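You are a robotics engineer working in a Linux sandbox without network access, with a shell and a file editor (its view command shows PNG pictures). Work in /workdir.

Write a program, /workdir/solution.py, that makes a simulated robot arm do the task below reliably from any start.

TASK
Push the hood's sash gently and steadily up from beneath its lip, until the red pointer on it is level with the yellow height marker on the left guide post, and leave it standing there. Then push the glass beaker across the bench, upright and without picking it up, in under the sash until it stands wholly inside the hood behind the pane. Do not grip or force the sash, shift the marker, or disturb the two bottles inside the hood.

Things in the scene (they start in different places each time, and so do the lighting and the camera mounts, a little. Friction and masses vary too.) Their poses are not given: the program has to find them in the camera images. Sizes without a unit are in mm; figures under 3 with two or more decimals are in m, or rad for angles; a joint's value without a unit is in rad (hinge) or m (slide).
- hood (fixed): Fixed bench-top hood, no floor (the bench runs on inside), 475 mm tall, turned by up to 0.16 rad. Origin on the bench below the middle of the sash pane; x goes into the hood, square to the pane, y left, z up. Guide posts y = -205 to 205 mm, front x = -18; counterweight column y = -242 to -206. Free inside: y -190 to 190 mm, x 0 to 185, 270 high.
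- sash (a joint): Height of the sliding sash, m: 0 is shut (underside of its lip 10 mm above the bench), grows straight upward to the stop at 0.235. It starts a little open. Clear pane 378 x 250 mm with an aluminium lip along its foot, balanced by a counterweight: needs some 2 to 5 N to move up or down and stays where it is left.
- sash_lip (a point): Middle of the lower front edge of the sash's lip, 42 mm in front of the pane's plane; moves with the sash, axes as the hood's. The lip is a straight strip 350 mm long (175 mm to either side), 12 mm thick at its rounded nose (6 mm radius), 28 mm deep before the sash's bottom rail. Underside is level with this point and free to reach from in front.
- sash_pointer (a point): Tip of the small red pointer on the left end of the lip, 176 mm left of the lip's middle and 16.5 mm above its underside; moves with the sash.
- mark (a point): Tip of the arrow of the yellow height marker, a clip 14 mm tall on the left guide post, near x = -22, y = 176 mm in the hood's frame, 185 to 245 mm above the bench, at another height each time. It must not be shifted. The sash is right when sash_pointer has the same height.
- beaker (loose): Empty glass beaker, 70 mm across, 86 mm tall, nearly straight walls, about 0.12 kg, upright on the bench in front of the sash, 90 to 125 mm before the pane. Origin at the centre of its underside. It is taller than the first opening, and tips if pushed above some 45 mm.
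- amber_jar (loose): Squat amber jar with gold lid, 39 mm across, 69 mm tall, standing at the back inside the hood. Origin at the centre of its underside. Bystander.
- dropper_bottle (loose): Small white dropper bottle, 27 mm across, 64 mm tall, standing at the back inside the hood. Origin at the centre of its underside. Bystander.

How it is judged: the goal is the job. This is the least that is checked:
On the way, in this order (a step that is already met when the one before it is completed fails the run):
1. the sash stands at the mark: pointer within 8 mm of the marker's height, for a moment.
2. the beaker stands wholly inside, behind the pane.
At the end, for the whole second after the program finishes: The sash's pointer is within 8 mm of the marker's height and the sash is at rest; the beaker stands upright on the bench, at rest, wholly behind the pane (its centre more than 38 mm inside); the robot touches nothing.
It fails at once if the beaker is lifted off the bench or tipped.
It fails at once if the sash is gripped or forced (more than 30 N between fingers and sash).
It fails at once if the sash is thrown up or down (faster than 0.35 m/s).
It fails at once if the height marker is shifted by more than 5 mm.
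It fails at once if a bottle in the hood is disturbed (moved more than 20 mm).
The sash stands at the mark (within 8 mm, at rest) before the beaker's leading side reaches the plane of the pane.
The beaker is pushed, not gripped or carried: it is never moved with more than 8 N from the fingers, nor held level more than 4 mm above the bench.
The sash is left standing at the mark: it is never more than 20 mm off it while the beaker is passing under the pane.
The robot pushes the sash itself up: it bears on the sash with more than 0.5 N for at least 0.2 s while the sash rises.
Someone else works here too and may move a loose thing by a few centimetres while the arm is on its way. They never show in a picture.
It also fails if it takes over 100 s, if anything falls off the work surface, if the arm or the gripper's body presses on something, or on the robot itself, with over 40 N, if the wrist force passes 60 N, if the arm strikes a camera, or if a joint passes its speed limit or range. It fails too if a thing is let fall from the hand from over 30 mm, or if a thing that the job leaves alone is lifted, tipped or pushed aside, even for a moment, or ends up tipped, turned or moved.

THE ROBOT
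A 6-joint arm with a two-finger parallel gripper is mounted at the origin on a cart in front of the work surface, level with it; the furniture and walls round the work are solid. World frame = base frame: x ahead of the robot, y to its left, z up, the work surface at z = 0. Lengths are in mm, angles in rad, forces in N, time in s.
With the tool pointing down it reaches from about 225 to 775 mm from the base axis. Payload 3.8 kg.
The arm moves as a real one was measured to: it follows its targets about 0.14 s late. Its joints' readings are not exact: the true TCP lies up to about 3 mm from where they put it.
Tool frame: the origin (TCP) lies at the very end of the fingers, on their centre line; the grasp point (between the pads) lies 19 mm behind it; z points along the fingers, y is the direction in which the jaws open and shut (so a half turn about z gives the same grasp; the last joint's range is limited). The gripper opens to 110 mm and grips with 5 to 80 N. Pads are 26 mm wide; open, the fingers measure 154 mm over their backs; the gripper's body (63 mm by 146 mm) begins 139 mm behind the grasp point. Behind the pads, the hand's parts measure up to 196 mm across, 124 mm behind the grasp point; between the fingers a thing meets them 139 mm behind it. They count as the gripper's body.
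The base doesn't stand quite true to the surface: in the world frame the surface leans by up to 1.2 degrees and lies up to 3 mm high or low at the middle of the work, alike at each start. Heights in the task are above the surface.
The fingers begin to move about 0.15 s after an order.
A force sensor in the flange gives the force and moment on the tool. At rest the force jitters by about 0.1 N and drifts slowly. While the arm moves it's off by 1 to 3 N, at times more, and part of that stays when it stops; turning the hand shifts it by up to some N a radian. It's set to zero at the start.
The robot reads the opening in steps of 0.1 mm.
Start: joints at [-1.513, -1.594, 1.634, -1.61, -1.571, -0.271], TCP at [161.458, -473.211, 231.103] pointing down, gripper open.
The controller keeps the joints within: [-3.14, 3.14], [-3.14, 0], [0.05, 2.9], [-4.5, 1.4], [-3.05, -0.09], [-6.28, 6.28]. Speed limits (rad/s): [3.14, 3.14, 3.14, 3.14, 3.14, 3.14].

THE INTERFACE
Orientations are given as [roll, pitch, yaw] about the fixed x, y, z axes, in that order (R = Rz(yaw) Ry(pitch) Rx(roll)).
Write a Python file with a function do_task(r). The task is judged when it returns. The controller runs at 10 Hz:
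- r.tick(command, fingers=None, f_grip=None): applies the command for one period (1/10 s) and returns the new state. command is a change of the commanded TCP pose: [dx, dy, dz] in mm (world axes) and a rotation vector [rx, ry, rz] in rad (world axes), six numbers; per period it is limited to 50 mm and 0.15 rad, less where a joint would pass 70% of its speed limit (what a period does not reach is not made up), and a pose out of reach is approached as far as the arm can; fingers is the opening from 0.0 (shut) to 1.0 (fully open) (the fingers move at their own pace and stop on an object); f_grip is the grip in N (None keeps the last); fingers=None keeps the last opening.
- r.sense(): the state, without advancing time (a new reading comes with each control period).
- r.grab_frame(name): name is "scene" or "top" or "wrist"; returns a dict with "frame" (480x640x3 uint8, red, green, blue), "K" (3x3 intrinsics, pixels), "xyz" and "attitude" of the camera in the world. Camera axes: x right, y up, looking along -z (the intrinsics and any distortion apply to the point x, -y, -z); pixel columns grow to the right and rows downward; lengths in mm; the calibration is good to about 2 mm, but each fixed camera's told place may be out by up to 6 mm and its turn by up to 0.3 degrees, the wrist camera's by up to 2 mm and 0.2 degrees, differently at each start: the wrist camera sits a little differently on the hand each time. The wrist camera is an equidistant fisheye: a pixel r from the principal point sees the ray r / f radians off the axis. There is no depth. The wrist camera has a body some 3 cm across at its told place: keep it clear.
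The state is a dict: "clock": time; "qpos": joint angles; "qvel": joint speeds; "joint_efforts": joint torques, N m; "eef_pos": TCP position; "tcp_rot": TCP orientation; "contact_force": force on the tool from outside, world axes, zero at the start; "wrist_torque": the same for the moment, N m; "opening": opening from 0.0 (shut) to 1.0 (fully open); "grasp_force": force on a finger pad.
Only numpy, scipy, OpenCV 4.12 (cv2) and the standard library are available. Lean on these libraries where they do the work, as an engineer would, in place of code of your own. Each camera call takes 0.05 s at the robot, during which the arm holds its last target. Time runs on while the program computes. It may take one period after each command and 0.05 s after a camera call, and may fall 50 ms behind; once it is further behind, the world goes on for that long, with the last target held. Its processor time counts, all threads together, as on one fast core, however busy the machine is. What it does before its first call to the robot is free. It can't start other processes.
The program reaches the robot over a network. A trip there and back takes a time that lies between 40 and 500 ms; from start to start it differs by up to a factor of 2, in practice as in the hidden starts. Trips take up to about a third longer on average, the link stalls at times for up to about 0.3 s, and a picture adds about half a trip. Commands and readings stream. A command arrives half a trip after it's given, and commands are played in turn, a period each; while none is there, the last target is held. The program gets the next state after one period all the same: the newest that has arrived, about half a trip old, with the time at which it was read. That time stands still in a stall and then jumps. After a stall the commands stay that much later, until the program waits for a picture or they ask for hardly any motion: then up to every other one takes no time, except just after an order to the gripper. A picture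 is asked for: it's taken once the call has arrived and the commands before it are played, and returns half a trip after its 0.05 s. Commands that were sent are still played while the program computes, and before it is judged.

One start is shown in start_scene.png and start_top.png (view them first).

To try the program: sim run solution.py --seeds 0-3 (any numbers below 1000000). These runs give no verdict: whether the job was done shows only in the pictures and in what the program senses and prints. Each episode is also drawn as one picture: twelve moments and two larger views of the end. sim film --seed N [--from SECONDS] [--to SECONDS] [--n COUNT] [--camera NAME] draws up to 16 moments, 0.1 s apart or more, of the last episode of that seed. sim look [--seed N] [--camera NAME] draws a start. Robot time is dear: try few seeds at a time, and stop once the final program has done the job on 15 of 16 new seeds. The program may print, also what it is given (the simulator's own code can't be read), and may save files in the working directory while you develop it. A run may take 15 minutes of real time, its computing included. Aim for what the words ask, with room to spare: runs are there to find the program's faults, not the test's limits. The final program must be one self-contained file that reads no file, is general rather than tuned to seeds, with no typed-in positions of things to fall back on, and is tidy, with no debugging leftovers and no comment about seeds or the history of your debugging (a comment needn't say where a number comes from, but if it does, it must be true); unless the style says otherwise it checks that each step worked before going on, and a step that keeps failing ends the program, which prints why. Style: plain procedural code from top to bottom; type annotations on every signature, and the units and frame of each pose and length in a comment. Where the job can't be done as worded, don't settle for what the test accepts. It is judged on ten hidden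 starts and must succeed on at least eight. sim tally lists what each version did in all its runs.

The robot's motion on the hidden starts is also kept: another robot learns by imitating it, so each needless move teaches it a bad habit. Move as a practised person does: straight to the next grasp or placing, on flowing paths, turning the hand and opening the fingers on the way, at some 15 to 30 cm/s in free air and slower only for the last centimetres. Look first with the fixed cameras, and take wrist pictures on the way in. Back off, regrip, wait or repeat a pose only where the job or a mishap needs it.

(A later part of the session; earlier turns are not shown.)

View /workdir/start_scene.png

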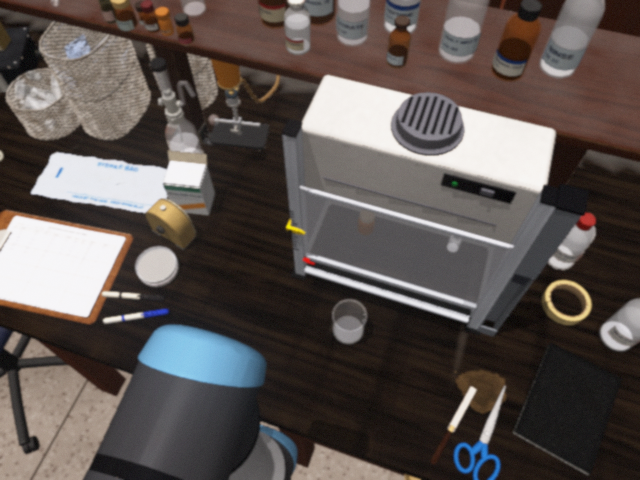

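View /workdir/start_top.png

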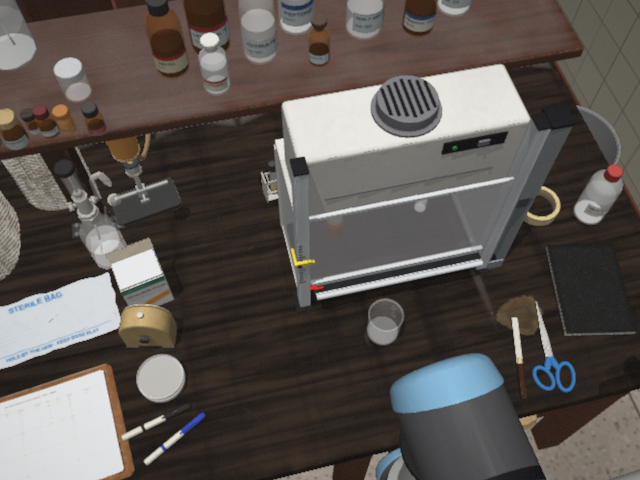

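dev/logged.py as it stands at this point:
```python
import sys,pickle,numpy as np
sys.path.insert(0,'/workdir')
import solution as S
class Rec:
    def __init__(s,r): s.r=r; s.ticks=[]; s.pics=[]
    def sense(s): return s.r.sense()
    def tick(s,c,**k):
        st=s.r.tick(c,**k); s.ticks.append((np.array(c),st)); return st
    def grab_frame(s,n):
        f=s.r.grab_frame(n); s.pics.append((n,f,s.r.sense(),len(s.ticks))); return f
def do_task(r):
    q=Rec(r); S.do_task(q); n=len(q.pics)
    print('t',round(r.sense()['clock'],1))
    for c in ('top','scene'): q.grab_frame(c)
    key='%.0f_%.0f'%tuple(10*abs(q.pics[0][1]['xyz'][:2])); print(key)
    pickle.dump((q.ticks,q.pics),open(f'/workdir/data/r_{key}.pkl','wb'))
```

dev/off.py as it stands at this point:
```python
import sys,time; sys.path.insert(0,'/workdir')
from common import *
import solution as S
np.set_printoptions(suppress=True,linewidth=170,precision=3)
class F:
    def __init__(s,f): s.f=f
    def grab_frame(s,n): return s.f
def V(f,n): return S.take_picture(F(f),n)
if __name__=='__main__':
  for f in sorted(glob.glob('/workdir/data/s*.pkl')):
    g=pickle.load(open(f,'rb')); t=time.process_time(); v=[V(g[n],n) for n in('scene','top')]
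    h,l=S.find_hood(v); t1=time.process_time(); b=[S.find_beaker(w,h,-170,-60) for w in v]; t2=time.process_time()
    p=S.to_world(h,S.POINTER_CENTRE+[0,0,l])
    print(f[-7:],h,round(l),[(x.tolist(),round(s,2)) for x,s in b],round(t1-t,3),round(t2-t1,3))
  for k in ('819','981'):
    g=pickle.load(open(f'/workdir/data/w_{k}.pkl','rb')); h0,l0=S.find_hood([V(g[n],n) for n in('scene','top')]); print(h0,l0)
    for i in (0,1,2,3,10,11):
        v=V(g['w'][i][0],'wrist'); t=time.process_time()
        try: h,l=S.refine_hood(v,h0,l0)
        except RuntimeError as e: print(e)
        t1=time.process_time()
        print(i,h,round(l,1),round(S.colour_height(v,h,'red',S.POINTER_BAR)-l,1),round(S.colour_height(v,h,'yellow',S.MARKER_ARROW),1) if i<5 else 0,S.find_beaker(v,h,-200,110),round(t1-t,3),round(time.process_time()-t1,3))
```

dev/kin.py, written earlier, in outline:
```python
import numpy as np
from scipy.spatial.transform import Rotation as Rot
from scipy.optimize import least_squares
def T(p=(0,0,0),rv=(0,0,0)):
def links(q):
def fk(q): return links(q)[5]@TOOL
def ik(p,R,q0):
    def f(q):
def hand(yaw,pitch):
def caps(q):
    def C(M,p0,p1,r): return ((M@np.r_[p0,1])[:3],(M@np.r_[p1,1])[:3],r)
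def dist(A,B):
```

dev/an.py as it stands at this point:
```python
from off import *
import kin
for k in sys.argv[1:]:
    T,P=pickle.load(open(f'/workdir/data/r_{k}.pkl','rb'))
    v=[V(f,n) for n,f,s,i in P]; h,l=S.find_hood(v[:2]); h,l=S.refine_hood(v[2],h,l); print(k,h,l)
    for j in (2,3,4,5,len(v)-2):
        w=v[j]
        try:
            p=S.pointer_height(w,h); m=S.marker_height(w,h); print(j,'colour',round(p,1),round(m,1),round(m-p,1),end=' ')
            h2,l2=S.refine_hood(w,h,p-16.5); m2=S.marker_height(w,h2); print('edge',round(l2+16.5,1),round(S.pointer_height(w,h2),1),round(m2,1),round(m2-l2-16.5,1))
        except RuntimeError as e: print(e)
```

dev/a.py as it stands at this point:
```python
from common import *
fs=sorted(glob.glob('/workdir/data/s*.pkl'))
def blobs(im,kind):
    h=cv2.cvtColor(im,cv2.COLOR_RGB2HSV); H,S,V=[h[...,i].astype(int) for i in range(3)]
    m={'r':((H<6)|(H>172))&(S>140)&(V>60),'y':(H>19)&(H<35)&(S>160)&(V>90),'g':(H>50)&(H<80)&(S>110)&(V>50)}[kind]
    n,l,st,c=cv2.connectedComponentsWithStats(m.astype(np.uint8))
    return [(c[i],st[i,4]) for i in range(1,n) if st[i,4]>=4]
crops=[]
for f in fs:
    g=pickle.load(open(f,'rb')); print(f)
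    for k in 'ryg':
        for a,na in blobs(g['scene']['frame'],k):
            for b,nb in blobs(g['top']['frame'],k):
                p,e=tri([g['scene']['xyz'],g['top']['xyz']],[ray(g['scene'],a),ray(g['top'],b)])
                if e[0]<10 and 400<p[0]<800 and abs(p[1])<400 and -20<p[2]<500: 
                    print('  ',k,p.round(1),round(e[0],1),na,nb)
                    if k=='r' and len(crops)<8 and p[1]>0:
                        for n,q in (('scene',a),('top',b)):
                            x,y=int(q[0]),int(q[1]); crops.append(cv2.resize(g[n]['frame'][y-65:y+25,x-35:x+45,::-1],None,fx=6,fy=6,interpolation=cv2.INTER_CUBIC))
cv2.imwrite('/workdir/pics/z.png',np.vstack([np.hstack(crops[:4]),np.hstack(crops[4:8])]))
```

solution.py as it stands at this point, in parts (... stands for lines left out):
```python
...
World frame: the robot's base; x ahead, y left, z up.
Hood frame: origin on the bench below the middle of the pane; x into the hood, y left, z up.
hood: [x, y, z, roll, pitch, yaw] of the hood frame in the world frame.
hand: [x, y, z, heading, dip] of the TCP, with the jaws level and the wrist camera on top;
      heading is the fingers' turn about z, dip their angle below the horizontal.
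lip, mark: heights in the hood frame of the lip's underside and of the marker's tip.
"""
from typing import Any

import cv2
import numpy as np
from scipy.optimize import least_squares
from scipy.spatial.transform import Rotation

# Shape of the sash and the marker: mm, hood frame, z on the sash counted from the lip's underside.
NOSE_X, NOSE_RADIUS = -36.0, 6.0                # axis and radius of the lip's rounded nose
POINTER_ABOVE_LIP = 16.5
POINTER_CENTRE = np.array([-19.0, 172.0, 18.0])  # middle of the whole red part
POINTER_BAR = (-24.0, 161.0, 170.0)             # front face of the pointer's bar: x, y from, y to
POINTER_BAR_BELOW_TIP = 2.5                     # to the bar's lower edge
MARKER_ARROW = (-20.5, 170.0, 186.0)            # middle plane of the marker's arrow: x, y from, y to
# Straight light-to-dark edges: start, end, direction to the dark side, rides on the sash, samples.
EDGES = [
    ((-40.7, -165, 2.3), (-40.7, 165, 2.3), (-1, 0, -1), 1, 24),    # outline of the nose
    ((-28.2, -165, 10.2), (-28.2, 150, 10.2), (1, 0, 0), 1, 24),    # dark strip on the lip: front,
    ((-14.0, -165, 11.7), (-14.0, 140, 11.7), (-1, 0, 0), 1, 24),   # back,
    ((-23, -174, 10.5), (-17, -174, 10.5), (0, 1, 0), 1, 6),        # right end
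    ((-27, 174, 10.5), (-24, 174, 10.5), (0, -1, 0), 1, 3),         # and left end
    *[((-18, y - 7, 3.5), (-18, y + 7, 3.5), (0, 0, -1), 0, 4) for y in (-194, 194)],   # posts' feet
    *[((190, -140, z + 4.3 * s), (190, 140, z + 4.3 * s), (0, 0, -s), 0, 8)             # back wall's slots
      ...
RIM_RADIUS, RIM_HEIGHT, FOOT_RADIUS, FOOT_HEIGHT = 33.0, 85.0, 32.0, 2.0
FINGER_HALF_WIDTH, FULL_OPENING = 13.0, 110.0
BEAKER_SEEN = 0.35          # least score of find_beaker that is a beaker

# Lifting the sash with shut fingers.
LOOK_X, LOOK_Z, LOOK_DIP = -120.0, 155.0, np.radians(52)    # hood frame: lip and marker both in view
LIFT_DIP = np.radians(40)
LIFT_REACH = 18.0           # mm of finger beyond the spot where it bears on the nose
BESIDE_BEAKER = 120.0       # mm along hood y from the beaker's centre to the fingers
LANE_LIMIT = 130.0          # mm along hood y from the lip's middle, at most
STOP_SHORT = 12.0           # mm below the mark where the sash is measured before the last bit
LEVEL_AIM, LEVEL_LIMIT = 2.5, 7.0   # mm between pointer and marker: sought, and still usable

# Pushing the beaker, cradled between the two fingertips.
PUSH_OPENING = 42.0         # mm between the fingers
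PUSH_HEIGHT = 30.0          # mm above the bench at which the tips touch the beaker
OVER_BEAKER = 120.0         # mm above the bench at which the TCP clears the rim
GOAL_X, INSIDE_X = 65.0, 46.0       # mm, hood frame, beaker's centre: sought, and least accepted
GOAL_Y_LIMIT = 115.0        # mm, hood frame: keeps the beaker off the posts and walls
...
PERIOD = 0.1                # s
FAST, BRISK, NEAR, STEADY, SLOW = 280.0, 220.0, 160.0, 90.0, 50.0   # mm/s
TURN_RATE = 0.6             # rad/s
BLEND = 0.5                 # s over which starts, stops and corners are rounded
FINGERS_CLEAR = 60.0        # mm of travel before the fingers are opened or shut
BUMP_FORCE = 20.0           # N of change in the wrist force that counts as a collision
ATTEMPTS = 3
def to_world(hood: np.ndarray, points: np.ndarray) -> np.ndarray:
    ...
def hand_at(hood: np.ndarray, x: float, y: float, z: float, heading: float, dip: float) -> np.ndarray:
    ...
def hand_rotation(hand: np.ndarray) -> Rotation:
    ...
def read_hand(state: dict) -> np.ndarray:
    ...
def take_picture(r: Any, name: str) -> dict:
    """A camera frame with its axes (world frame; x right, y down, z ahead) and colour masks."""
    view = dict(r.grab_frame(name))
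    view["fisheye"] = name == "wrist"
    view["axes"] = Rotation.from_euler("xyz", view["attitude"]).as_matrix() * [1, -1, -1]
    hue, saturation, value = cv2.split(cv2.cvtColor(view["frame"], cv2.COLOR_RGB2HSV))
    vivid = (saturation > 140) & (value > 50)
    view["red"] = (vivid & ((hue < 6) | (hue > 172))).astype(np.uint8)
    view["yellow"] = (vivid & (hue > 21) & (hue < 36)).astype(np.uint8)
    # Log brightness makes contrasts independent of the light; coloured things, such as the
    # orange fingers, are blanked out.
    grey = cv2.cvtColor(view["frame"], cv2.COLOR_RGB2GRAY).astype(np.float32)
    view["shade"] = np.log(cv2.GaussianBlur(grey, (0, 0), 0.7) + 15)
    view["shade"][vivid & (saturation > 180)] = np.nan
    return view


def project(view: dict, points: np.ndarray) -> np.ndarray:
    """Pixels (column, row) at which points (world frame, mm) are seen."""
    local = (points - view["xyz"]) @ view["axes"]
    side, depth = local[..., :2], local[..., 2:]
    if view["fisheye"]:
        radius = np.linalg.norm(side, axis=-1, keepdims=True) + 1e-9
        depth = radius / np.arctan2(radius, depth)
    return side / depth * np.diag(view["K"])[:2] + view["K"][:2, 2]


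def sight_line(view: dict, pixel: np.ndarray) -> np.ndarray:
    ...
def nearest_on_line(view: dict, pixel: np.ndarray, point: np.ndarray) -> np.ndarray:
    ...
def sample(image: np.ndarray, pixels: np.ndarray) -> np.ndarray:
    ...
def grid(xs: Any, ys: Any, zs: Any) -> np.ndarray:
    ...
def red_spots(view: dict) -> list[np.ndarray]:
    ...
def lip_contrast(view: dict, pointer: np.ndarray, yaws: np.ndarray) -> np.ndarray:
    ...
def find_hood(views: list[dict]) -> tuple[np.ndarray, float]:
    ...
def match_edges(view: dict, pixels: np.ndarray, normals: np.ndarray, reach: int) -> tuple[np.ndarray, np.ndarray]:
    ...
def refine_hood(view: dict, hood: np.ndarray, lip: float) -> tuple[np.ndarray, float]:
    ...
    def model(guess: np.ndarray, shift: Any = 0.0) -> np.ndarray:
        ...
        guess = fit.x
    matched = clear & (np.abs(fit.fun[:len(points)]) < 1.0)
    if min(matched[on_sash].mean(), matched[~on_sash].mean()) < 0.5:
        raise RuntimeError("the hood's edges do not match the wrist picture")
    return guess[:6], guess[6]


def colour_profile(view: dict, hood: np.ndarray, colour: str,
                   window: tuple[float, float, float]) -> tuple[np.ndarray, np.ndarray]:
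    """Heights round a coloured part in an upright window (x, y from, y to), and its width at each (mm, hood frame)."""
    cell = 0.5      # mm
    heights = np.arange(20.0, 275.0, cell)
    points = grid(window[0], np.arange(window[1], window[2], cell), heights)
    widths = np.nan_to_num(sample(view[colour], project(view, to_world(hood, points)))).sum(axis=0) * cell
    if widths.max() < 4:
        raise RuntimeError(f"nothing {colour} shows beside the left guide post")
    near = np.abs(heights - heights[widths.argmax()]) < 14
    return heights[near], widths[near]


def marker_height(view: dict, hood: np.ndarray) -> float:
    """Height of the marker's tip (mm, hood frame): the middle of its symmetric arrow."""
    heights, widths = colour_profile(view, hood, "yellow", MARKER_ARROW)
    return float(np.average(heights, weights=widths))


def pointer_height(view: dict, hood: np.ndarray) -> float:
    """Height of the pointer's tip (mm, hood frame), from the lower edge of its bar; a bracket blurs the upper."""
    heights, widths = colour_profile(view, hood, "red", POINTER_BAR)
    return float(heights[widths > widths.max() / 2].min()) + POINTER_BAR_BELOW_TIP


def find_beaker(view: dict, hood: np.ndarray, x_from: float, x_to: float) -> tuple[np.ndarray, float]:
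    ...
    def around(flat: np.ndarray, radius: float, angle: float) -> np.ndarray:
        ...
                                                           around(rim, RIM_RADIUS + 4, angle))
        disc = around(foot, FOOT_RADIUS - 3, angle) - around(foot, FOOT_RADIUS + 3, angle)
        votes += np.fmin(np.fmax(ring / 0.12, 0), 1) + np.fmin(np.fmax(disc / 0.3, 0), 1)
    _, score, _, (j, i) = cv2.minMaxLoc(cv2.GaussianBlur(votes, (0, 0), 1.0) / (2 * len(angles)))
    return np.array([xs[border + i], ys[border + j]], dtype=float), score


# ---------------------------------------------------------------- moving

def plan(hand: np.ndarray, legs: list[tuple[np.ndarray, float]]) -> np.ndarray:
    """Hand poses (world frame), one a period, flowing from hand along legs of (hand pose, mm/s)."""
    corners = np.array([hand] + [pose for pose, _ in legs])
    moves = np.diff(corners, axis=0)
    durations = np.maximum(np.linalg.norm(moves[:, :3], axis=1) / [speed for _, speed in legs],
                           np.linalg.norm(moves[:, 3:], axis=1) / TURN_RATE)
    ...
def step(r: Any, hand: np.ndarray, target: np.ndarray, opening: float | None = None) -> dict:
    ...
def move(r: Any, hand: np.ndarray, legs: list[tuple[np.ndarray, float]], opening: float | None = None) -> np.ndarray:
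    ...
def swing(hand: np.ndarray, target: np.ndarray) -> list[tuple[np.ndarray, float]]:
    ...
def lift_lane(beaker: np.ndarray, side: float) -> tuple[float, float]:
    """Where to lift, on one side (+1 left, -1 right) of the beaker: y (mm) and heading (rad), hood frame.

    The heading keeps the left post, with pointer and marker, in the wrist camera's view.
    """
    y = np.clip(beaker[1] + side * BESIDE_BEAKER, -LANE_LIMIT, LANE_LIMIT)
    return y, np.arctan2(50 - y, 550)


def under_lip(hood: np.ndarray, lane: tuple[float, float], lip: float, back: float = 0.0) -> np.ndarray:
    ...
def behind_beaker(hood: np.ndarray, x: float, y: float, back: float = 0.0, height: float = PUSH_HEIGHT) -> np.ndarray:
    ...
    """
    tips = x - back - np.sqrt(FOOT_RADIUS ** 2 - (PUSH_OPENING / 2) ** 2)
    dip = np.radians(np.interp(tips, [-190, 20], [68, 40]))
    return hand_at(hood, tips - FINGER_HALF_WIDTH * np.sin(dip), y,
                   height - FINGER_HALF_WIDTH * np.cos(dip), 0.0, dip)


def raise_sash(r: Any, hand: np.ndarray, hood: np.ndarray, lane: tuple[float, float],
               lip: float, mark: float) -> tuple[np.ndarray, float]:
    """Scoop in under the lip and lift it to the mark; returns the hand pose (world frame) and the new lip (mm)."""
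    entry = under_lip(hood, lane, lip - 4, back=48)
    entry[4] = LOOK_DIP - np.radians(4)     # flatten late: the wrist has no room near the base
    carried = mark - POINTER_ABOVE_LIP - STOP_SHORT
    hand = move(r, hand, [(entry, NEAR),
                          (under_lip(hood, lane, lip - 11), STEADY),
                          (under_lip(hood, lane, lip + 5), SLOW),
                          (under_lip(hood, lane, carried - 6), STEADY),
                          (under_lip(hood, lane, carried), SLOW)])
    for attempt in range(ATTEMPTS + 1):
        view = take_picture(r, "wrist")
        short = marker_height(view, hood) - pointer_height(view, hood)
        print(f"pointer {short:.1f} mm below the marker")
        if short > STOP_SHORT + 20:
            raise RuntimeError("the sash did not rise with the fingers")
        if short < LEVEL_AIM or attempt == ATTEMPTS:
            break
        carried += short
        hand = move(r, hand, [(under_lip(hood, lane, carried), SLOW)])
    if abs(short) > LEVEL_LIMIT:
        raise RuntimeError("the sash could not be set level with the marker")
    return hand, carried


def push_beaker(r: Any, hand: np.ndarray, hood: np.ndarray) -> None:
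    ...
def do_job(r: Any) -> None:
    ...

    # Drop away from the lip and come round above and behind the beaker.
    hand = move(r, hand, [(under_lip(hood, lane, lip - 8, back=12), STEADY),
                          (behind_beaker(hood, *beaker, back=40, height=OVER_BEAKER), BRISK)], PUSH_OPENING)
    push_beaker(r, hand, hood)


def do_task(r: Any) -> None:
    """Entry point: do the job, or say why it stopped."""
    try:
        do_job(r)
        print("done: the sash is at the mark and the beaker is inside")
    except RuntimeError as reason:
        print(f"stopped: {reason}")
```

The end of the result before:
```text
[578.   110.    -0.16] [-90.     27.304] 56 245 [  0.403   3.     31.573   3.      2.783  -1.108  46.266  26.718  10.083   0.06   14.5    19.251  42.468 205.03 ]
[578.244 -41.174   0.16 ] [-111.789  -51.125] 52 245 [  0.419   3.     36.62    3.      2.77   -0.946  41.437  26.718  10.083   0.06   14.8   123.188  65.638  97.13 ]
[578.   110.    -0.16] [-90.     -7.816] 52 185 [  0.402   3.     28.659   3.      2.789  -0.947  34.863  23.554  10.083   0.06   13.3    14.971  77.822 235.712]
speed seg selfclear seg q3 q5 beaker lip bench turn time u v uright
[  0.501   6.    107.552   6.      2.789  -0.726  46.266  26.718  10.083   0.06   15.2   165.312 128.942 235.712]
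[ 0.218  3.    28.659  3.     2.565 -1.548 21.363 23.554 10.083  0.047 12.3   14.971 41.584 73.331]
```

```bash
cd /workdir; sed -i 's/np.arctan2(50 - y, 550)/np.arctan2(55 - y, 500)/; s/^BESIDE_BEAKER = 120.0/BESIDE_BEAKER = 130.0/' solution.py; (cd dev; python3 dry.py 120 | tail -6); rm data/r_*; sim run dev/logged.py --seeds 2-7
```

```text
[578.244 -41.174   0.16 ] [-111.789  -51.125] 52 245 [  0.423   3.     34.777   3.      2.775  -0.946  45.571  26.718  10.083   0.06   14.9   136.731  64.591  91.983]
[578.   110.    -0.16] [-90.     -7.816] 52 185 [  0.266   5.     43.901   3.      2.641  -1.554  34.664  23.554  10.083   0.052  14.    203.518 130.793  76.883]
[578.   -75.     0.16] [-90.    -72.403] 52 195 [  0.396   3.     44.779   3.      2.746  -0.896  37.07   23.554  10.083   0.06   13.3   110.228 118.405 101.443]
speed seg selfclear seg q3 q5 beaker lip bench turn time u v uright
[  0.5     6.    109.007   6.      2.784  -0.712  46.156  26.718  10.083   0.06   15.2   206.104 130.793 223.948]
[ 0.218  3.    31.056  3.     2.542 -1.554 29.605 23.554 10.083  0.046 12.4   23.984 31.63  60.617]
seed 2: ran (17.37 s, 0.13 s of it while the program computed)
  peaks (forces smoothed over 0.04 s; joint_speed as a share of its limit): {'wrist_N': 4.97, 'joint_speed': 0.34}
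  printed:
    lip at 65 mm, marker at 226 mm
    pointer 15.6 mm below the marker
    pointer -0.1 mm below the marker
    beaker at x = -120, y = -88 mm in the hood frame (match 0.82)
    beaker at x = 59, y = -89 mm in the hood frame (match 0.58)
    done: the sash is at the mark and the beaker is inside
    t 15.5
    772_1840
seed 3: ran (16.65 s, 0.06 s of it while the program computed)
  peaks (forces smoothed over 0.04 s; joint_speed as a share of its limit): {'wrist_N': 5.61, 'joint_speed': 0.38}
  printed:
    lip at 52 mm, marker at 209 mm
    pointer 13.7 mm below the marker
    pointer 0.5 mm below the marker
    beaker at x = -110, y = -67 mm in the hood frame (match 0.85)
    beaker at x = 60, y = -67 mm in the hood frame (match 0.59)
    done: the sash is at the mark and the beaker is inside
    t 14.9
    868_1724
seed 4: ran (16.98 s, 0.08 s of it while the program computed)
  peaks (forces smoothed over 0.04 s; joint_speed as a share of its limit): {'wrist_N': 5.99, 'joint_speed': 0.32}
  printed:
    lip at 66 mm, marker at 206 mm
    pointer 13.7 mm below the marker
    pointer 0.5 mm below the marker
    beaker at x = -100, y = -64 mm in the hood frame (match 0.88)
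    beaker at x = 62, y = -65 mm in the hood frame (match 0.65)
    done: the sash is at the mark and the beaker is inside
    t 15.2
    933_1618
seed 5: ran (17.02 s, 0.06 s of it while the program computed)
  peaks (forces smoothed over 0.04 s; joint_speed as a share of its limit): {'wrist_N': 5.97, 'joint_speed': 0.34}
  printed:
    lip at 50 mm, marker at 206 mm
    pointer 11.8 mm below the marker
    pointer -0.5 mm below the marker
    beaker at x = -113, y = -90 mm in the hood frame (match 0.88)
    beaker at x = 62, y = -91 mm in the hood frame (match 0.66)
    done: the sash is at the mark and the beaker is inside
    t 15.3
    888_1559
seed 6: ran (16.65 s, 0.16 s of it while the program computed)
  peaks (forces smoothed over 0.04 s; joint_speed as a share of its limit): {'wrist_N': 6.3, 'joint_speed': 0.34}
  printed:
    lip at 75 mm, marker at 219 mm
    pointer 13.7 mm below the marker
    pointer 0.3 mm below the marker
    beaker at x = -104, y = -33 mm in the hood frame (match 0.86)
    beaker at x = 62, y = -34 mm in the hood frame (match 0.59)
    done: the sash is at the mark and the beaker is inside
    t 14.9
    996_1562
seed 7: ran (18.73 s, 0.24 s of it while the program computed)
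  peaks (forces smoothed over 0.04 s; joint_speed as a share of its limit): {'wrist_N': 4.8, 'joint_speed': 0.33}
  printed:
    lip at 57 mm, marker at 237 mm
    pointer 12.0 mm below the marker
    pointer 1.2 mm below the marker
    beaker at x = -124, y = 65 mm in the hood frame (match 0.92)
    beaker at x = 63, y = 65 mm in the hood frame (match 0.75)
    done: the sash is at the mark and the beaker is inside
    t 16.7
    679_1768
seed 2 drawn, picture: /workdir/pics/film_22_2.png
seed 3 drawn, picture: /workdir/pics/film_22_3.png
seed 4 drawn, picture: /workdir/pics/film_22_4.png
seed 5 drawn, picture: /workdir/pics/film_22_5.png
seed 6 drawn, picture: /workdir/pics/film_22_6.png
seed 7 drawn, picture: /workdir/pics/film_22_7.png
6 run
```

```bash
cd /workdir/dev; cat > an.py <<'E'
from off import *
import kin,os
ims=[]
for f in sorted(glob.glob('/workdir/data/r_*.pkl'),key=os.path.getmtime):
    T,P=pickle.load(open(f,'rb'))
    v=[V(fr,n) for n,fr,s,i in P]; h0,l0=S.find_hood(v[:2]); h,l=S.refine_hood(v[2],h0,l0); print(f[-12:],h,round(l,1),'coarse err',(h0-h)[[0,1,5]],round(l0-l))
    print('  beaker',[(b.tolist(),round(s,2)) for b,s in [S.find_beaker(v[1],h0,-170,-60),S.find_beaker(v[2],h,-190,-60),S.find_beaker(v[5],h,-200,110)]])
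    def gap(w,hh):
        try: return round(S.marker_height(w,hh)-S.pointer_height(w,hh),1)
        except RuntimeError: return None
    print('  gap C,D',gap(v[4],h),gap(v[5],h),'min selfclear',round(min(kin.clear(s['qpos'])[0] for c,s in T[::2])),'max pad force lift/push',round(max(s['grasp_force'] for c,s in T[:P[4][3]]),1),round(max(s['grasp_force'] for c,s in T[P[4][3]+3:]),1), 'bump',round(max(np.linalg.norm(s['contact_force']) for c,s in T),1))
    Rh=R_of(h[3:]); fz=[(((s['eef_pos']-h[:3])@Rh).round(0),s['grasp_force']) for c,s in T[P[2][3]:P[3][3]]]; first=next((p for p,g in fz if g>.5),None); print('  first touch at',first,'expected z',round(l-20))
    a=v[2]['frame'][:340,:,::-1]; b=v[-3]['frame'][:340,:,::-1]
    G=S.grid(-20.5,np.arange(215,145,-1/5),S.marker_height(v[4],h)+np.arange(34,-34,-1/5)).transpose(1,0,2)
    c=cv2.remap(v[4]['frame'][...,::-1],S.project(v[4],S.to_world(h,G)).astype(np.float32),None,cv2.INTER_LINEAR)[:340]
    q=S.project(v[-2],S.to_world(h,np.array([-20,176,S.marker_height(v[4],h)]))).astype(int)
    d=cv2.resize(v[-2]['frame'][q[1]-25:q[1]+25,q[0]-25:q[0]+25,::-1],(340,340),interpolation=cv2.INTER_CUBIC)
    ims.append(np.hstack([a,c,b,d]))
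cv2.imwrite('/workdir/pics/z.png',np.vstack(ims[-6:]))
E
python3 an.py
```

View /workdir/pics/z.png

```text
868_1724.pkl [585.335 -60.748   1.172   0.016   0.004   0.029] 51.5 coarse err [ 0.451 -1.705  0.011] 10
  beaker [([-107.0, -67.0], 0.83), ([-109.0, -66.0], 0.67), ([-110.0, -67.0], 0.85)]
  gap C,D 0.5 -1.2 min selfclear 53 max pad force lift/push 2.6 0.1 bump 8.2
  first touch at [-35.  64.  34.] expected z 32
888_1559.pkl [609.794  63.591   4.171   0.015   0.004  -0.07 ] 50.1 coarse err [-1.85   1.795  0.01 ] 7
  beaker [([-114.0, -89.0], 0.82), ([-111.0, -89.0], 0.65), ([-113.0, -90.0], 0.88)]
  gap C,D -0.5 None min selfclear 81 max pad force lift/push 2.7 0.2 bump 14.3
  first touch at [-35.  41.  33.] expected z 30
933_1618.pkl [613.431  -1.221   1.424   0.013   0.005  -0.131] 65.9 coarse err [-6.784  1.843  0.006] 4
  beaker [([-101.0, -62.0], 0.81), ([-98.0, -63.0], 0.75), ([-100.0, -64.0], 0.88)]
  gap C,D 0.5 1.5 min selfclear 84 max pad force lift/push 2.7 0.1 bump 4.9
  first touch at [-35.  67.  51.] expected z 46
772_1840.pkl [590.083 -48.074   0.486   0.013   0.006  -0.132] 65.2 coarse err [-2.417  3.837  0.007] 16
  beaker [([-110.0, -87.0], 0.78), ([-119.0, -87.0], 0.61), ([-120.0, -88.0], 0.82)]
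  gap C,D -0.1 None min selfclear 74 max pad force lift/push 2.3 0.3 bump 6.6
  first touch at [-35.  43.  50.] expected z 45
996_1562.pkl [598.306 -38.126   3.659   0.015   0.008  -0.038] 75.4 coarse err [2.986 2.25  0.008] 12
  beaker [([-101.0, -34.0], 0.78), ([-102.0, -32.0], 0.71), ([-104.0, -33.0], 0.86)]
  gap C,D 0.3 1.0 min selfclear 82 max pad force lift/push 2.8 0.2 bump 10.3
  first touch at [-35.  98.  61.] expected z 55
679_1768.pkl [601.983  84.059   2.255   0.01    0.002  -0.087] 57.3 coarse err [3.323 3.893 0.007] 1
  beaker [([-123.0, 64.0], 0.83), ([-125.0, 63.0], 0.76), ([-124.0, 65.0], 0.92)]
  gap C,D 1.2 None min selfclear 67 max pad force lift/push 2.2 1.2 bump 9.3
  first touch at [-35. -67.  37.] expected z 37
```

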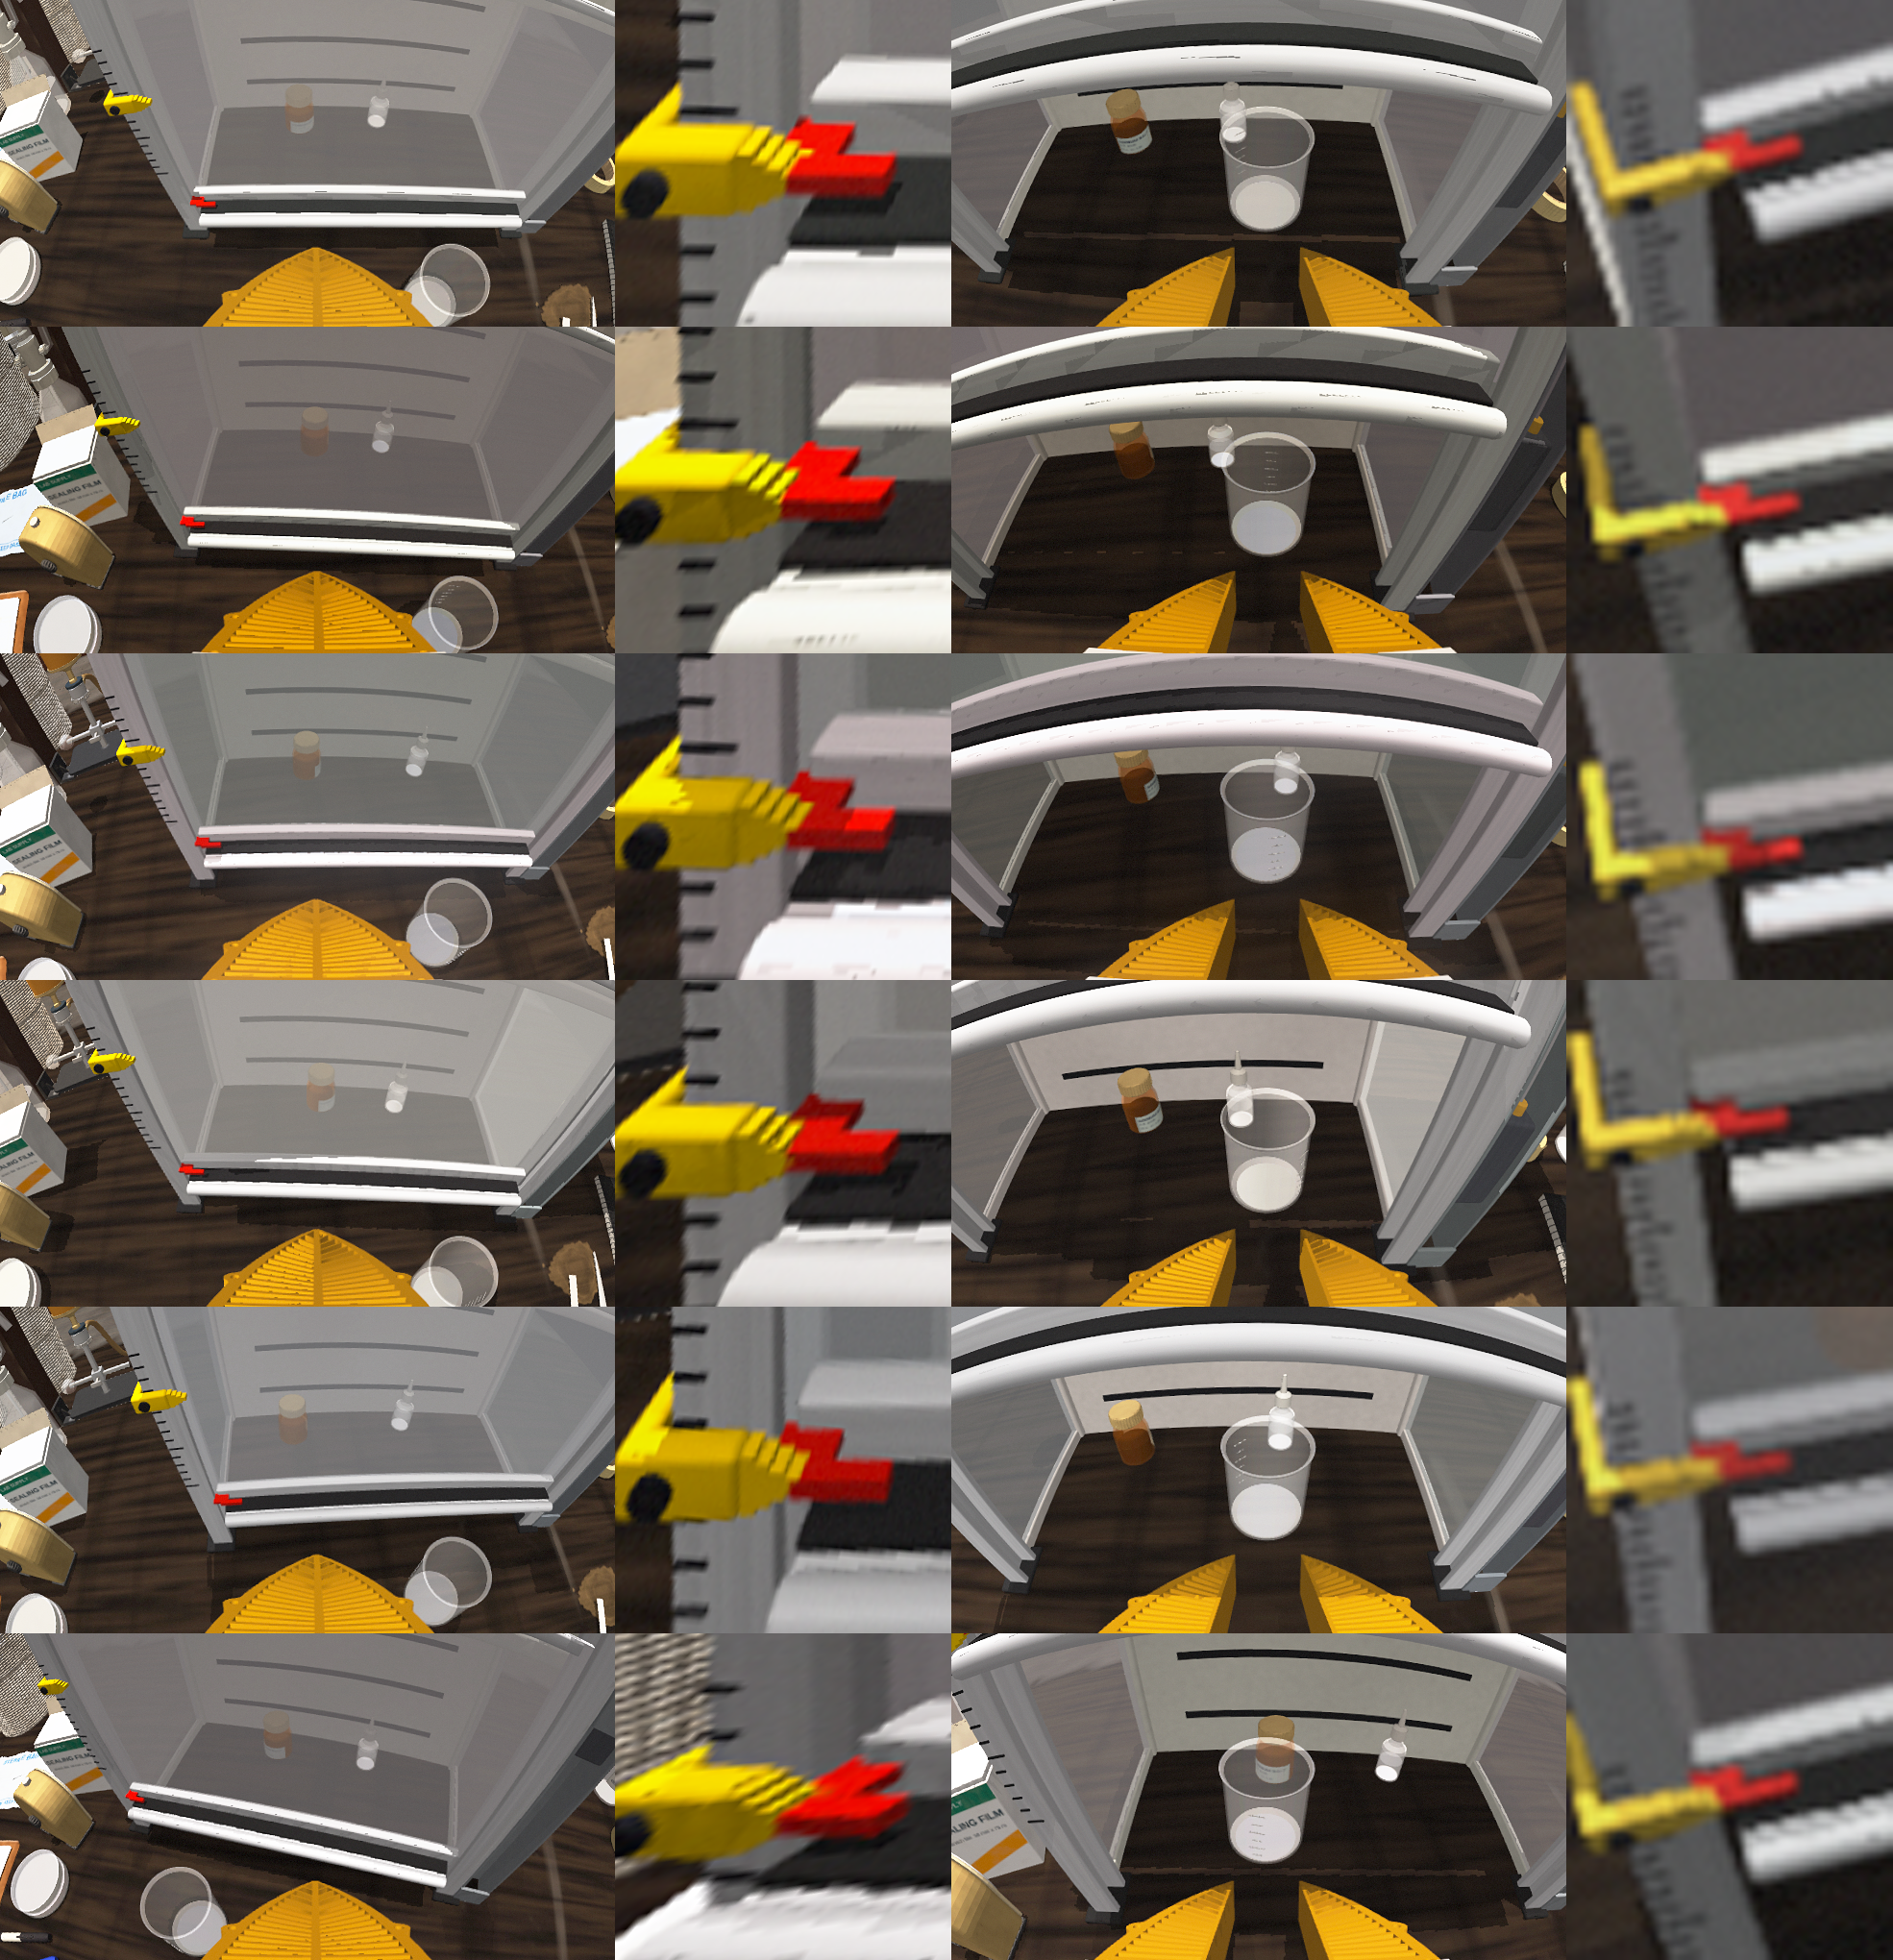

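```bash
cd /workdir; python3 - <<'E'
s=open('solution.py').read()
def rep(a,b):
    global s
    assert s.count(a)==1,(s.count(a),a); s=s.replace(a,b)
def between(a,b,new):
    global s
    i=s.index(a); j=s.index(b,i); s=s[:i]+new+s[j:]
rep('from typing import Any\n','from typing import Any, Callable\n')
rep('''def project(view''','''def measure(r: Any, cameras: list[str], read: Callable, *known: Any) -> Any:
    """read(*pictures, *known) on fresh pictures, which are taken again if they cannot be read."""
    for _ in range(ATTEMPTS - 1):
        try:
            return read(*(take_picture(r, name) for name in cameras), *known)
        except RuntimeError as reason:
            print(f"looking again: {reason}")
    return read(*(take_picture(r, name) for name in cameras), *known)


def project(view''')
rep('''# ---------------------------------------------------------------- moving
''','''def read_scene(scene: dict, top: dict) -> tuple[np.ndarray, float, np.ndarray]:
    """From the fixed cameras, roughly: hood (world frame), lip and beaker [x, y] (mm, hood frame)."""
    hood, lip = find_hood([scene, top])
    beaker, score = max((find_beaker(view, hood, -170, -60) for view in (scene, top)), key=lambda found: found[1])
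    if score < BEAKER_SEEN:
        raise RuntimeError("the fixed cameras do not show the beaker")
    return hood, lip, beaker


def read_sash(view: dict, hood: np.ndarray, lip: float,
              beaker: np.ndarray) -> tuple[np.ndarray, float, float, np.ndarray]:
    """From the wrist camera, precisely: hood (world frame), lip, mark and beaker [x, y] (mm, hood frame)."""
    hood, lip = refine_hood(view, hood, lip)
    seen, score = find_beaker(view, hood, -190, -60)    # the fingers may hide it from here
    return hood, lip, marker_height(view, hood), seen if score > BEAKER_SEEN else beaker


def read_heights(view: dict, hood: np.ndarray) -> tuple[float, float]:
    """Heights of the pointer's and the marker's tips (mm, hood frame)."""
    return pointer_height(view, hood), marker_height(view, hood)


def read_beaker(view: dict, hood: np.ndarray) -> np.ndarray:
    """Beaker's centre [x, y] (mm, hood frame), in front of the hood or in it."""
    beaker, score = find_beaker(view, hood, -200, 110)
    if score < BEAKER_SEEN:
        raise RuntimeError("the wrist camera does not show the beaker")
    return beaker


# ---------------------------------------------------------------- moving
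''')
between('def raise_sash','def do_task','''def scoop(hood: np.ndarray, lane: tuple[float, float], lip: float, raised: float) -> list[tuple[np.ndarray, float]]:
    """Legs (world frame) that dip in under the lip and lift it from one height to another (mm, hood frame)."""
    entry = under_lip(hood, lane, lip - 4, back=DRAWN_BACK)
    entry[4] = LOOK_DIP - np.radians(4)     # flatten late: the wrist has no room near the base
    return [(entry, NEAR),
            (under_lip(hood, lane, max(lip - 11, LOWEST_SCOOP)), STEADY),
            (under_lip(hood, lane, lip + 5), SLOW),
            (under_lip(hood, lane, raised - 6), STEADY),
            (under_lip(hood, lane, raised), SLOW)]


def raise_sash(r: Any, hand: np.ndarray, hood: np.ndarray, lane: tuple[float, float],
               lip: float, mark: float) -> tuple[np.ndarray, float]:
    """Lift the sash from lip to the mark (mm); returns the hand pose (world frame) and the new lip (mm)."""
    raised = mark - POINTER_ABOVE_LIP - STOP_SHORT
    legs = scoop(hood, lane, lip, raised)
    for attempts_left in range(ATTEMPTS, -1, -1):
        hand = move(r, hand, legs)
        pointer, mark = measure(r, ["wrist"], read_heights, hood)
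        short = mark - pointer      # mm
        print(f"pointer {short:.1f} mm below the marker")
        if short < LEVEL_AIM or not attempts_left:
            break
        if short > STOP_SHORT + 20:     # the lip is not on the fingers: fetch it again
            legs = [(under_lip(hood, lane, raised, back=DRAWN_BACK), NEAR)]
            legs += scoop(hood, lane, pointer - POINTER_ABOVE_LIP, raised)
        else:
            raised += short
            legs = [(under_lip(hood, lane, raised), SLOW)]
    if abs(short) > LEVEL_LIMIT:
        raise RuntimeError("the sash could not be set level with the marker")
    return hand, raised


def push_beaker(r: Any, hand: np.ndarray, hood: np.ndarray) -> None:
    """From a hand pose (world frame) above and behind the beaker, push it inside and draw back."""
    for attempts_left in range(ATTEMPTS, -1, -1):
        x, y = measure(r, ["wrist"], read_beaker, hood)     # mm, hood frame
        print(f"beaker at x = {x:.0f}, y = {y:.0f} mm in the hood frame")
        if x > INSIDE_X:
            return
        if not attempts_left:
            raise RuntimeError("the beaker could not be pushed inside")
        legs = []
        start, above = behind_beaker(hood, x, y, back=28), behind_beaker(hood, x, y, back=28, height=OVER_BEAKER)
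        if hand[0] > start[0] + 10:     # the beaker is beside or under the hand: get behind it over its rim
            legs += [(np.r_[hand[:2], max(hand[2], above[2]), hand[3:]], NEAR), (above, NEAR)]
        goal_y = np.clip(y, -GOAL_Y_LIMIT, GOAL_Y_LIMIT)
        touch, *way = np.linspace([x + 4, y], [GOAL_X, goal_y], 8)      # beaker's centre, mm, hood frame
        legs += [(start, NEAR), (behind_beaker(hood, x, y, back=6), STEADY), (behind_beaker(hood, *touch), SLOW)]
        hand = move(r, hand, legs + [(behind_beaker(hood, *spot), STEADY) for spot in way])
        hand = move(r, hand, [(behind_beaker(hood, GOAL_X, goal_y, back=60, height=60), NEAR)])


def do_job(r: Any) -> None:
    """The steps in order; one that keeps failing raises RuntimeError."""
    hand = read_hand(r.sense())
    hood, lip, beaker = measure(r, ["scene", "top"], read_scene)
    print(f"beaker near x = {beaker[0]:.0f}, y = {beaker[1]:.0f} mm in the hood frame")

    # Swing in beside the beaker, on the nearer side if there is room, shutting the fingers.
    side = -1.0 if beaker[1] - BESIDE_BEAKER > -LANE_LIMIT else 1.0
    y, heading = lift_lane(beaker, side)
    hand = move(r, hand, swing(hand, hand_at(hood, LOOK_X, y, LOOK_Z, heading, LOOK_DIP)), opening=0.0)
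    hood, lip, mark, beaker = measure(r, ["wrist"], read_sash, hood, lip, beaker)
    print(f"lip at {lip:.0f} mm, marker at {mark:.0f} mm")

    lane = lift_lane(beaker, side)
    hand, lip = raise_sash(r, hand, hood, lane, lip, mark)

    # Drop away from the lip and come round above and behind the beaker, parting the fingers.
    legs = [(under_lip(hood, lane, lip - 8, back=12), STEADY),
            (behind_beaker(hood, *beaker, back=40, height=OVER_BEAKER), BRISK)]
    hand = move(r, hand, legs, opening=PUSH_OPENING)
    push_beaker(r, hand, hood)


''')
rep('BESIDE_BEAKER = 130.0','DRAWN_BACK = 48.0           # mm along hood x from under the lip to where the fingers pass its nose\nLOWEST_SCOOP = 40.0         # mm, lowest lip to aim under: keeps the fingertips off the bench\nBESIDE_BEAKER = 130.0')
open('solution.py','w').write(s)
E
cd dev; cat > stress.py <<'E'
from off import *
rng=np.random.default_rng(1); E=[]; bad=0; B=[]
def tint(f):
    g=dict(f); a=f['frame']*rng.uniform(.6,1.35)*rng.uniform(.92,1.08,3)+rng.normal(0,3,f['frame'].shape); g['frame']=a.clip(0,255).astype(np.uint8); return g
for f in sorted(glob.glob('/workdir/data/r_*.pkl')):
    T,P=pickle.load(open(f,'rb')); v=[V(fr,n) for n,fr,s,i in P]; h0,l0,b=S.read_scene(*v[:2]); h,l,m,b=S.read_sash(v[2],h0,l0,b)
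    for t in range(25):
        w=[V(tint(fr),n) for n,fr,s,i in P[:7]]
        try:
            S.read_scene(*w[:2])
            d=rng.uniform(-22,22); hh=np.r_[h[:2]+[-.5*d,0]+rng.uniform(-8,8,2),0,0,0,h[5]+rng.uniform(-.03,.03)]
            h1,l1,m1,b1=S.read_sash(w[2],hh,l+d,b); p,mm=S.read_heights(w[4],h1); p0,m0=S.read_heights(v[4],h)
            E.append(np.r_[h1[:3]-h[:3],l1-l,m1-m,b1-b,(mm-p)-(m0-p0),S.read_beaker(w[5],h1)-S.read_beaker(v[5],h),S.read_beaker(w[6],h1)-S.read_beaker(v[6],h)])
        except RuntimeError as e: bad+=1; print(f[-12:],e)
print(bad,len(E)); print(np.abs(E).max(0)); print(np.std(E,0))
for f in sorted(glob.glob('/workdir/data/s*.pkl')):
    g=pickle.load(open(f,'rb')); h,l,b=S.read_scene(*[V(g[n],n) for n in('scene','top')])
    for t in range(15):
        try: h1,l1,b1=S.read_scene(*[V(tint(g[n]),n) for n in('scene','top')]); B.append(np.r_[(h1-h)[[0,1,5]],l1-l,b1-b])
        except RuntimeError as e: print(f,e)
print(len(B),np.abs(B).max(0))
E
python3 stress.py
```

```text
0 150
[  0.277   0.191   0.512   0.618   2.474   1.      1.    163.997   1.      1.      4.      1.   ]
[ 0.102  0.056  0.189  0.186  0.509  0.379  0.39  30.039  0.5    0.237  0.782  0.181]
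180 [4.826 0.883 0.005 8.974 4.    1.   ]
```

```bash
cd /workdir; python3 - <<'E'
s=open('solution.py').read()
def rep(a,b):
    global s
    assert s.count(a)==1,(s.count(a),a); s=s.replace(a,b)
rep('''def colour_profile(view: dict, hood: np.ndarray, colour: str,
                   window: tuple[float, float, float]) -> tuple[np.ndarray, np.ndarray]:
    """Heights round a coloured part in an upright window (x, y from, y to), and its width at each (mm, hood frame)."""
''','''def colour_profile(view: dict, hood: np.ndarray, colour: str, window: tuple[float, float, float],
                   low: float, high: float) -> tuple[np.ndarray, np.ndarray]:
    """Heights round a coloured part and its width at each, seen in an upright window.

    The window is (x, y from, y to) and reaches from low to high; all in mm, hood frame.
    """
''')
rep('np.arange(20.0, 275.0, cell)','np.arange(low, high, cell)')
rep('''def marker_height(view: dict, hood: np.ndarray) -> float:
    """Height of the marker's tip (mm, hood frame): the middle of its symmetric arrow."""
    heights, widths = colour_profile(view, hood, "yellow", MARKER_ARROW)''','''def marker_height(view: dict, hood: np.ndarray, low: float, high: float) -> float:
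    """Height of the marker's tip, sought from low to high (mm, hood frame): the middle of its symmetric arrow."""
    heights, widths = colour_profile(view, hood, "yellow", MARKER_ARROW, low - 15, high + 15)''')
rep('"red", POINTER_BAR)','"red", POINTER_BAR, *POINTER_RANGE)')
rep('marker_height(view, hood), seen','marker_height(view, hood, *MARK_RANGE), seen')
rep('''def read_heights(view: dict, hood: np.ndarray) -> tuple[float, float]:
    """Heights of the pointer's and the marker's tips (mm, hood frame)."""
    return pointer_height(view, hood), marker_height(view, hood)''','''def read_heights(view: dict, hood: np.ndarray, mark: float) -> tuple[float, float]:
    """Heights of the pointer's tip and of the marker's, last seen at mark (mm, hood frame)."""
    return pointer_height(view, hood), marker_height(view, hood, mark - 3, mark + 3)''')
rep('read_heights, hood)','read_heights, hood, mark)')
rep('# Straight light','POINTER_RANGE, MARK_RANGE = (20.0, 270.0), (185.0, 245.0)   # heights that each can have\n# Straight light')
rep('(hue > 21)','(hue > 19)')
open('solution.py','w').write(s)
E
cd dev; sed -i 's/S.read_heights(w\[4\],h1)/S.read_heights(w[4],h1,m1)/; s/S.read_heights(v\[4\],h)/S.read_heights(v[4],h,m)/' stress.py; python3 stress.py
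sed -i 's/S.marker_height(w,hh)/S.marker_height(w,hh,185,245)/; s/S.marker_height(v\[4\],h)/S.marker_height(v[4],h,185,245)/g' an.py
cat > faults.py <<'E'
# injects wrong measurements so that the recovery paths run
import sys,numpy as np
sys.path.insert(0,'/workdir'); sys.path.insert(0,'/workdir/dev')
import solution as S, logged
def do_task(r):
    rs,rb,sc=S.read_sash,S.read_beaker,S.scoop; n=[0,0]
    def read_sash(*a):
        h,l,m,b=rs(*a); return h,l,m,b+MOVED
    def read_beaker(*a):
        b=rb(*a); n[0]+=1
        if n[0]==1: print('true',b); return b+LATE
        return b
    def scoop(hood,lane,lip,raised):
        n[1]+=1
        return sc(np.r_[S.to_world(hood,np.array([-30.,0,0])),hood[3:]] if MISS and n[1]==1 else hood,lane,lip,raised)
    S.read_sash,S.read_beaker,S.scoop=read_sash,read_beaker,scoop
    logged.do_task(r)
E
(cat faults.py; echo 'MOVED=np.array([40,0]);LATE=np.array([0,0]);MISS=True') > f1.py
(cat faults.py; echo 'MOVED=np.array([0,35]);LATE=np.array([0,32]);MISS=False') > f2.py
cd ..; mkdir -p data/old; mv data/r_* data/old; sim run dev/f1.py --seeds 9; sim run dev/f2.py --seeds 8
```

```text
0 150
[0.277 0.191 0.512 0.618 0.993 1.    1.    1.1   1.    1.    4.    1.   ]
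[0.102 0.056 0.189 0.186 0.32  0.379 0.39  0.371 0.5   0.237 0.782 0.181]
180 [4.826 0.883 0.005 8.974 4.    1.   ]
seed 9: ran (22.14 s, 0.27 s of it while the program computed)
  peaks (forces smoothed over 0.04 s; joint_speed as a share of its limit): {'wrist_N': 4.47, 'joint_speed': 0.24}
  printed:
    beaker near x = -86, y = 83 mm in the hood frame
    lip at 69 mm, marker at 238 mm
    pointer 152.2 mm below the marker
    pointer 11.7 mm below the marker
    pointer 0.8 mm below the marker
    true [-95.  84.]
    beaker at x = -95, y = 84 mm in the hood frame
    beaker at x = 62, y = 83 mm in the hood frame
    done: the sash is at the mark and the beaker is inside
    t 20.2
    784_1514
seed 9 drawn, picture: /workdir/pics/film_23_9.png
1 run
seed 8: ran (21.48 s, 0.2 s of it while the program computed)
  peaks (forces smoothed over 0.04 s; joint_speed as a share of its limit): {'wrist_N': 3.85, 'joint_speed': 0.32}
  printed:
    beaker near x = -114, y = -24 mm in the hood frame
    lip at 73 mm, marker at 207 mm
    pointer 13.5 mm below the marker
    pointer 0.0 mm below the marker
    true [-111.  -25.]
    beaker at x = -111, y = 7 mm in the hood frame
    beaker at x = -2, y = -76 mm in the hood frame
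    beaker at x = 60, y = -77 mm in the hood frame
    done: the sash is at the mark and the beaker is inside
    t 19.8
    670_1645
seed 8 drawn, picture: /workdir/pics/film_24_8.png
1 run
```

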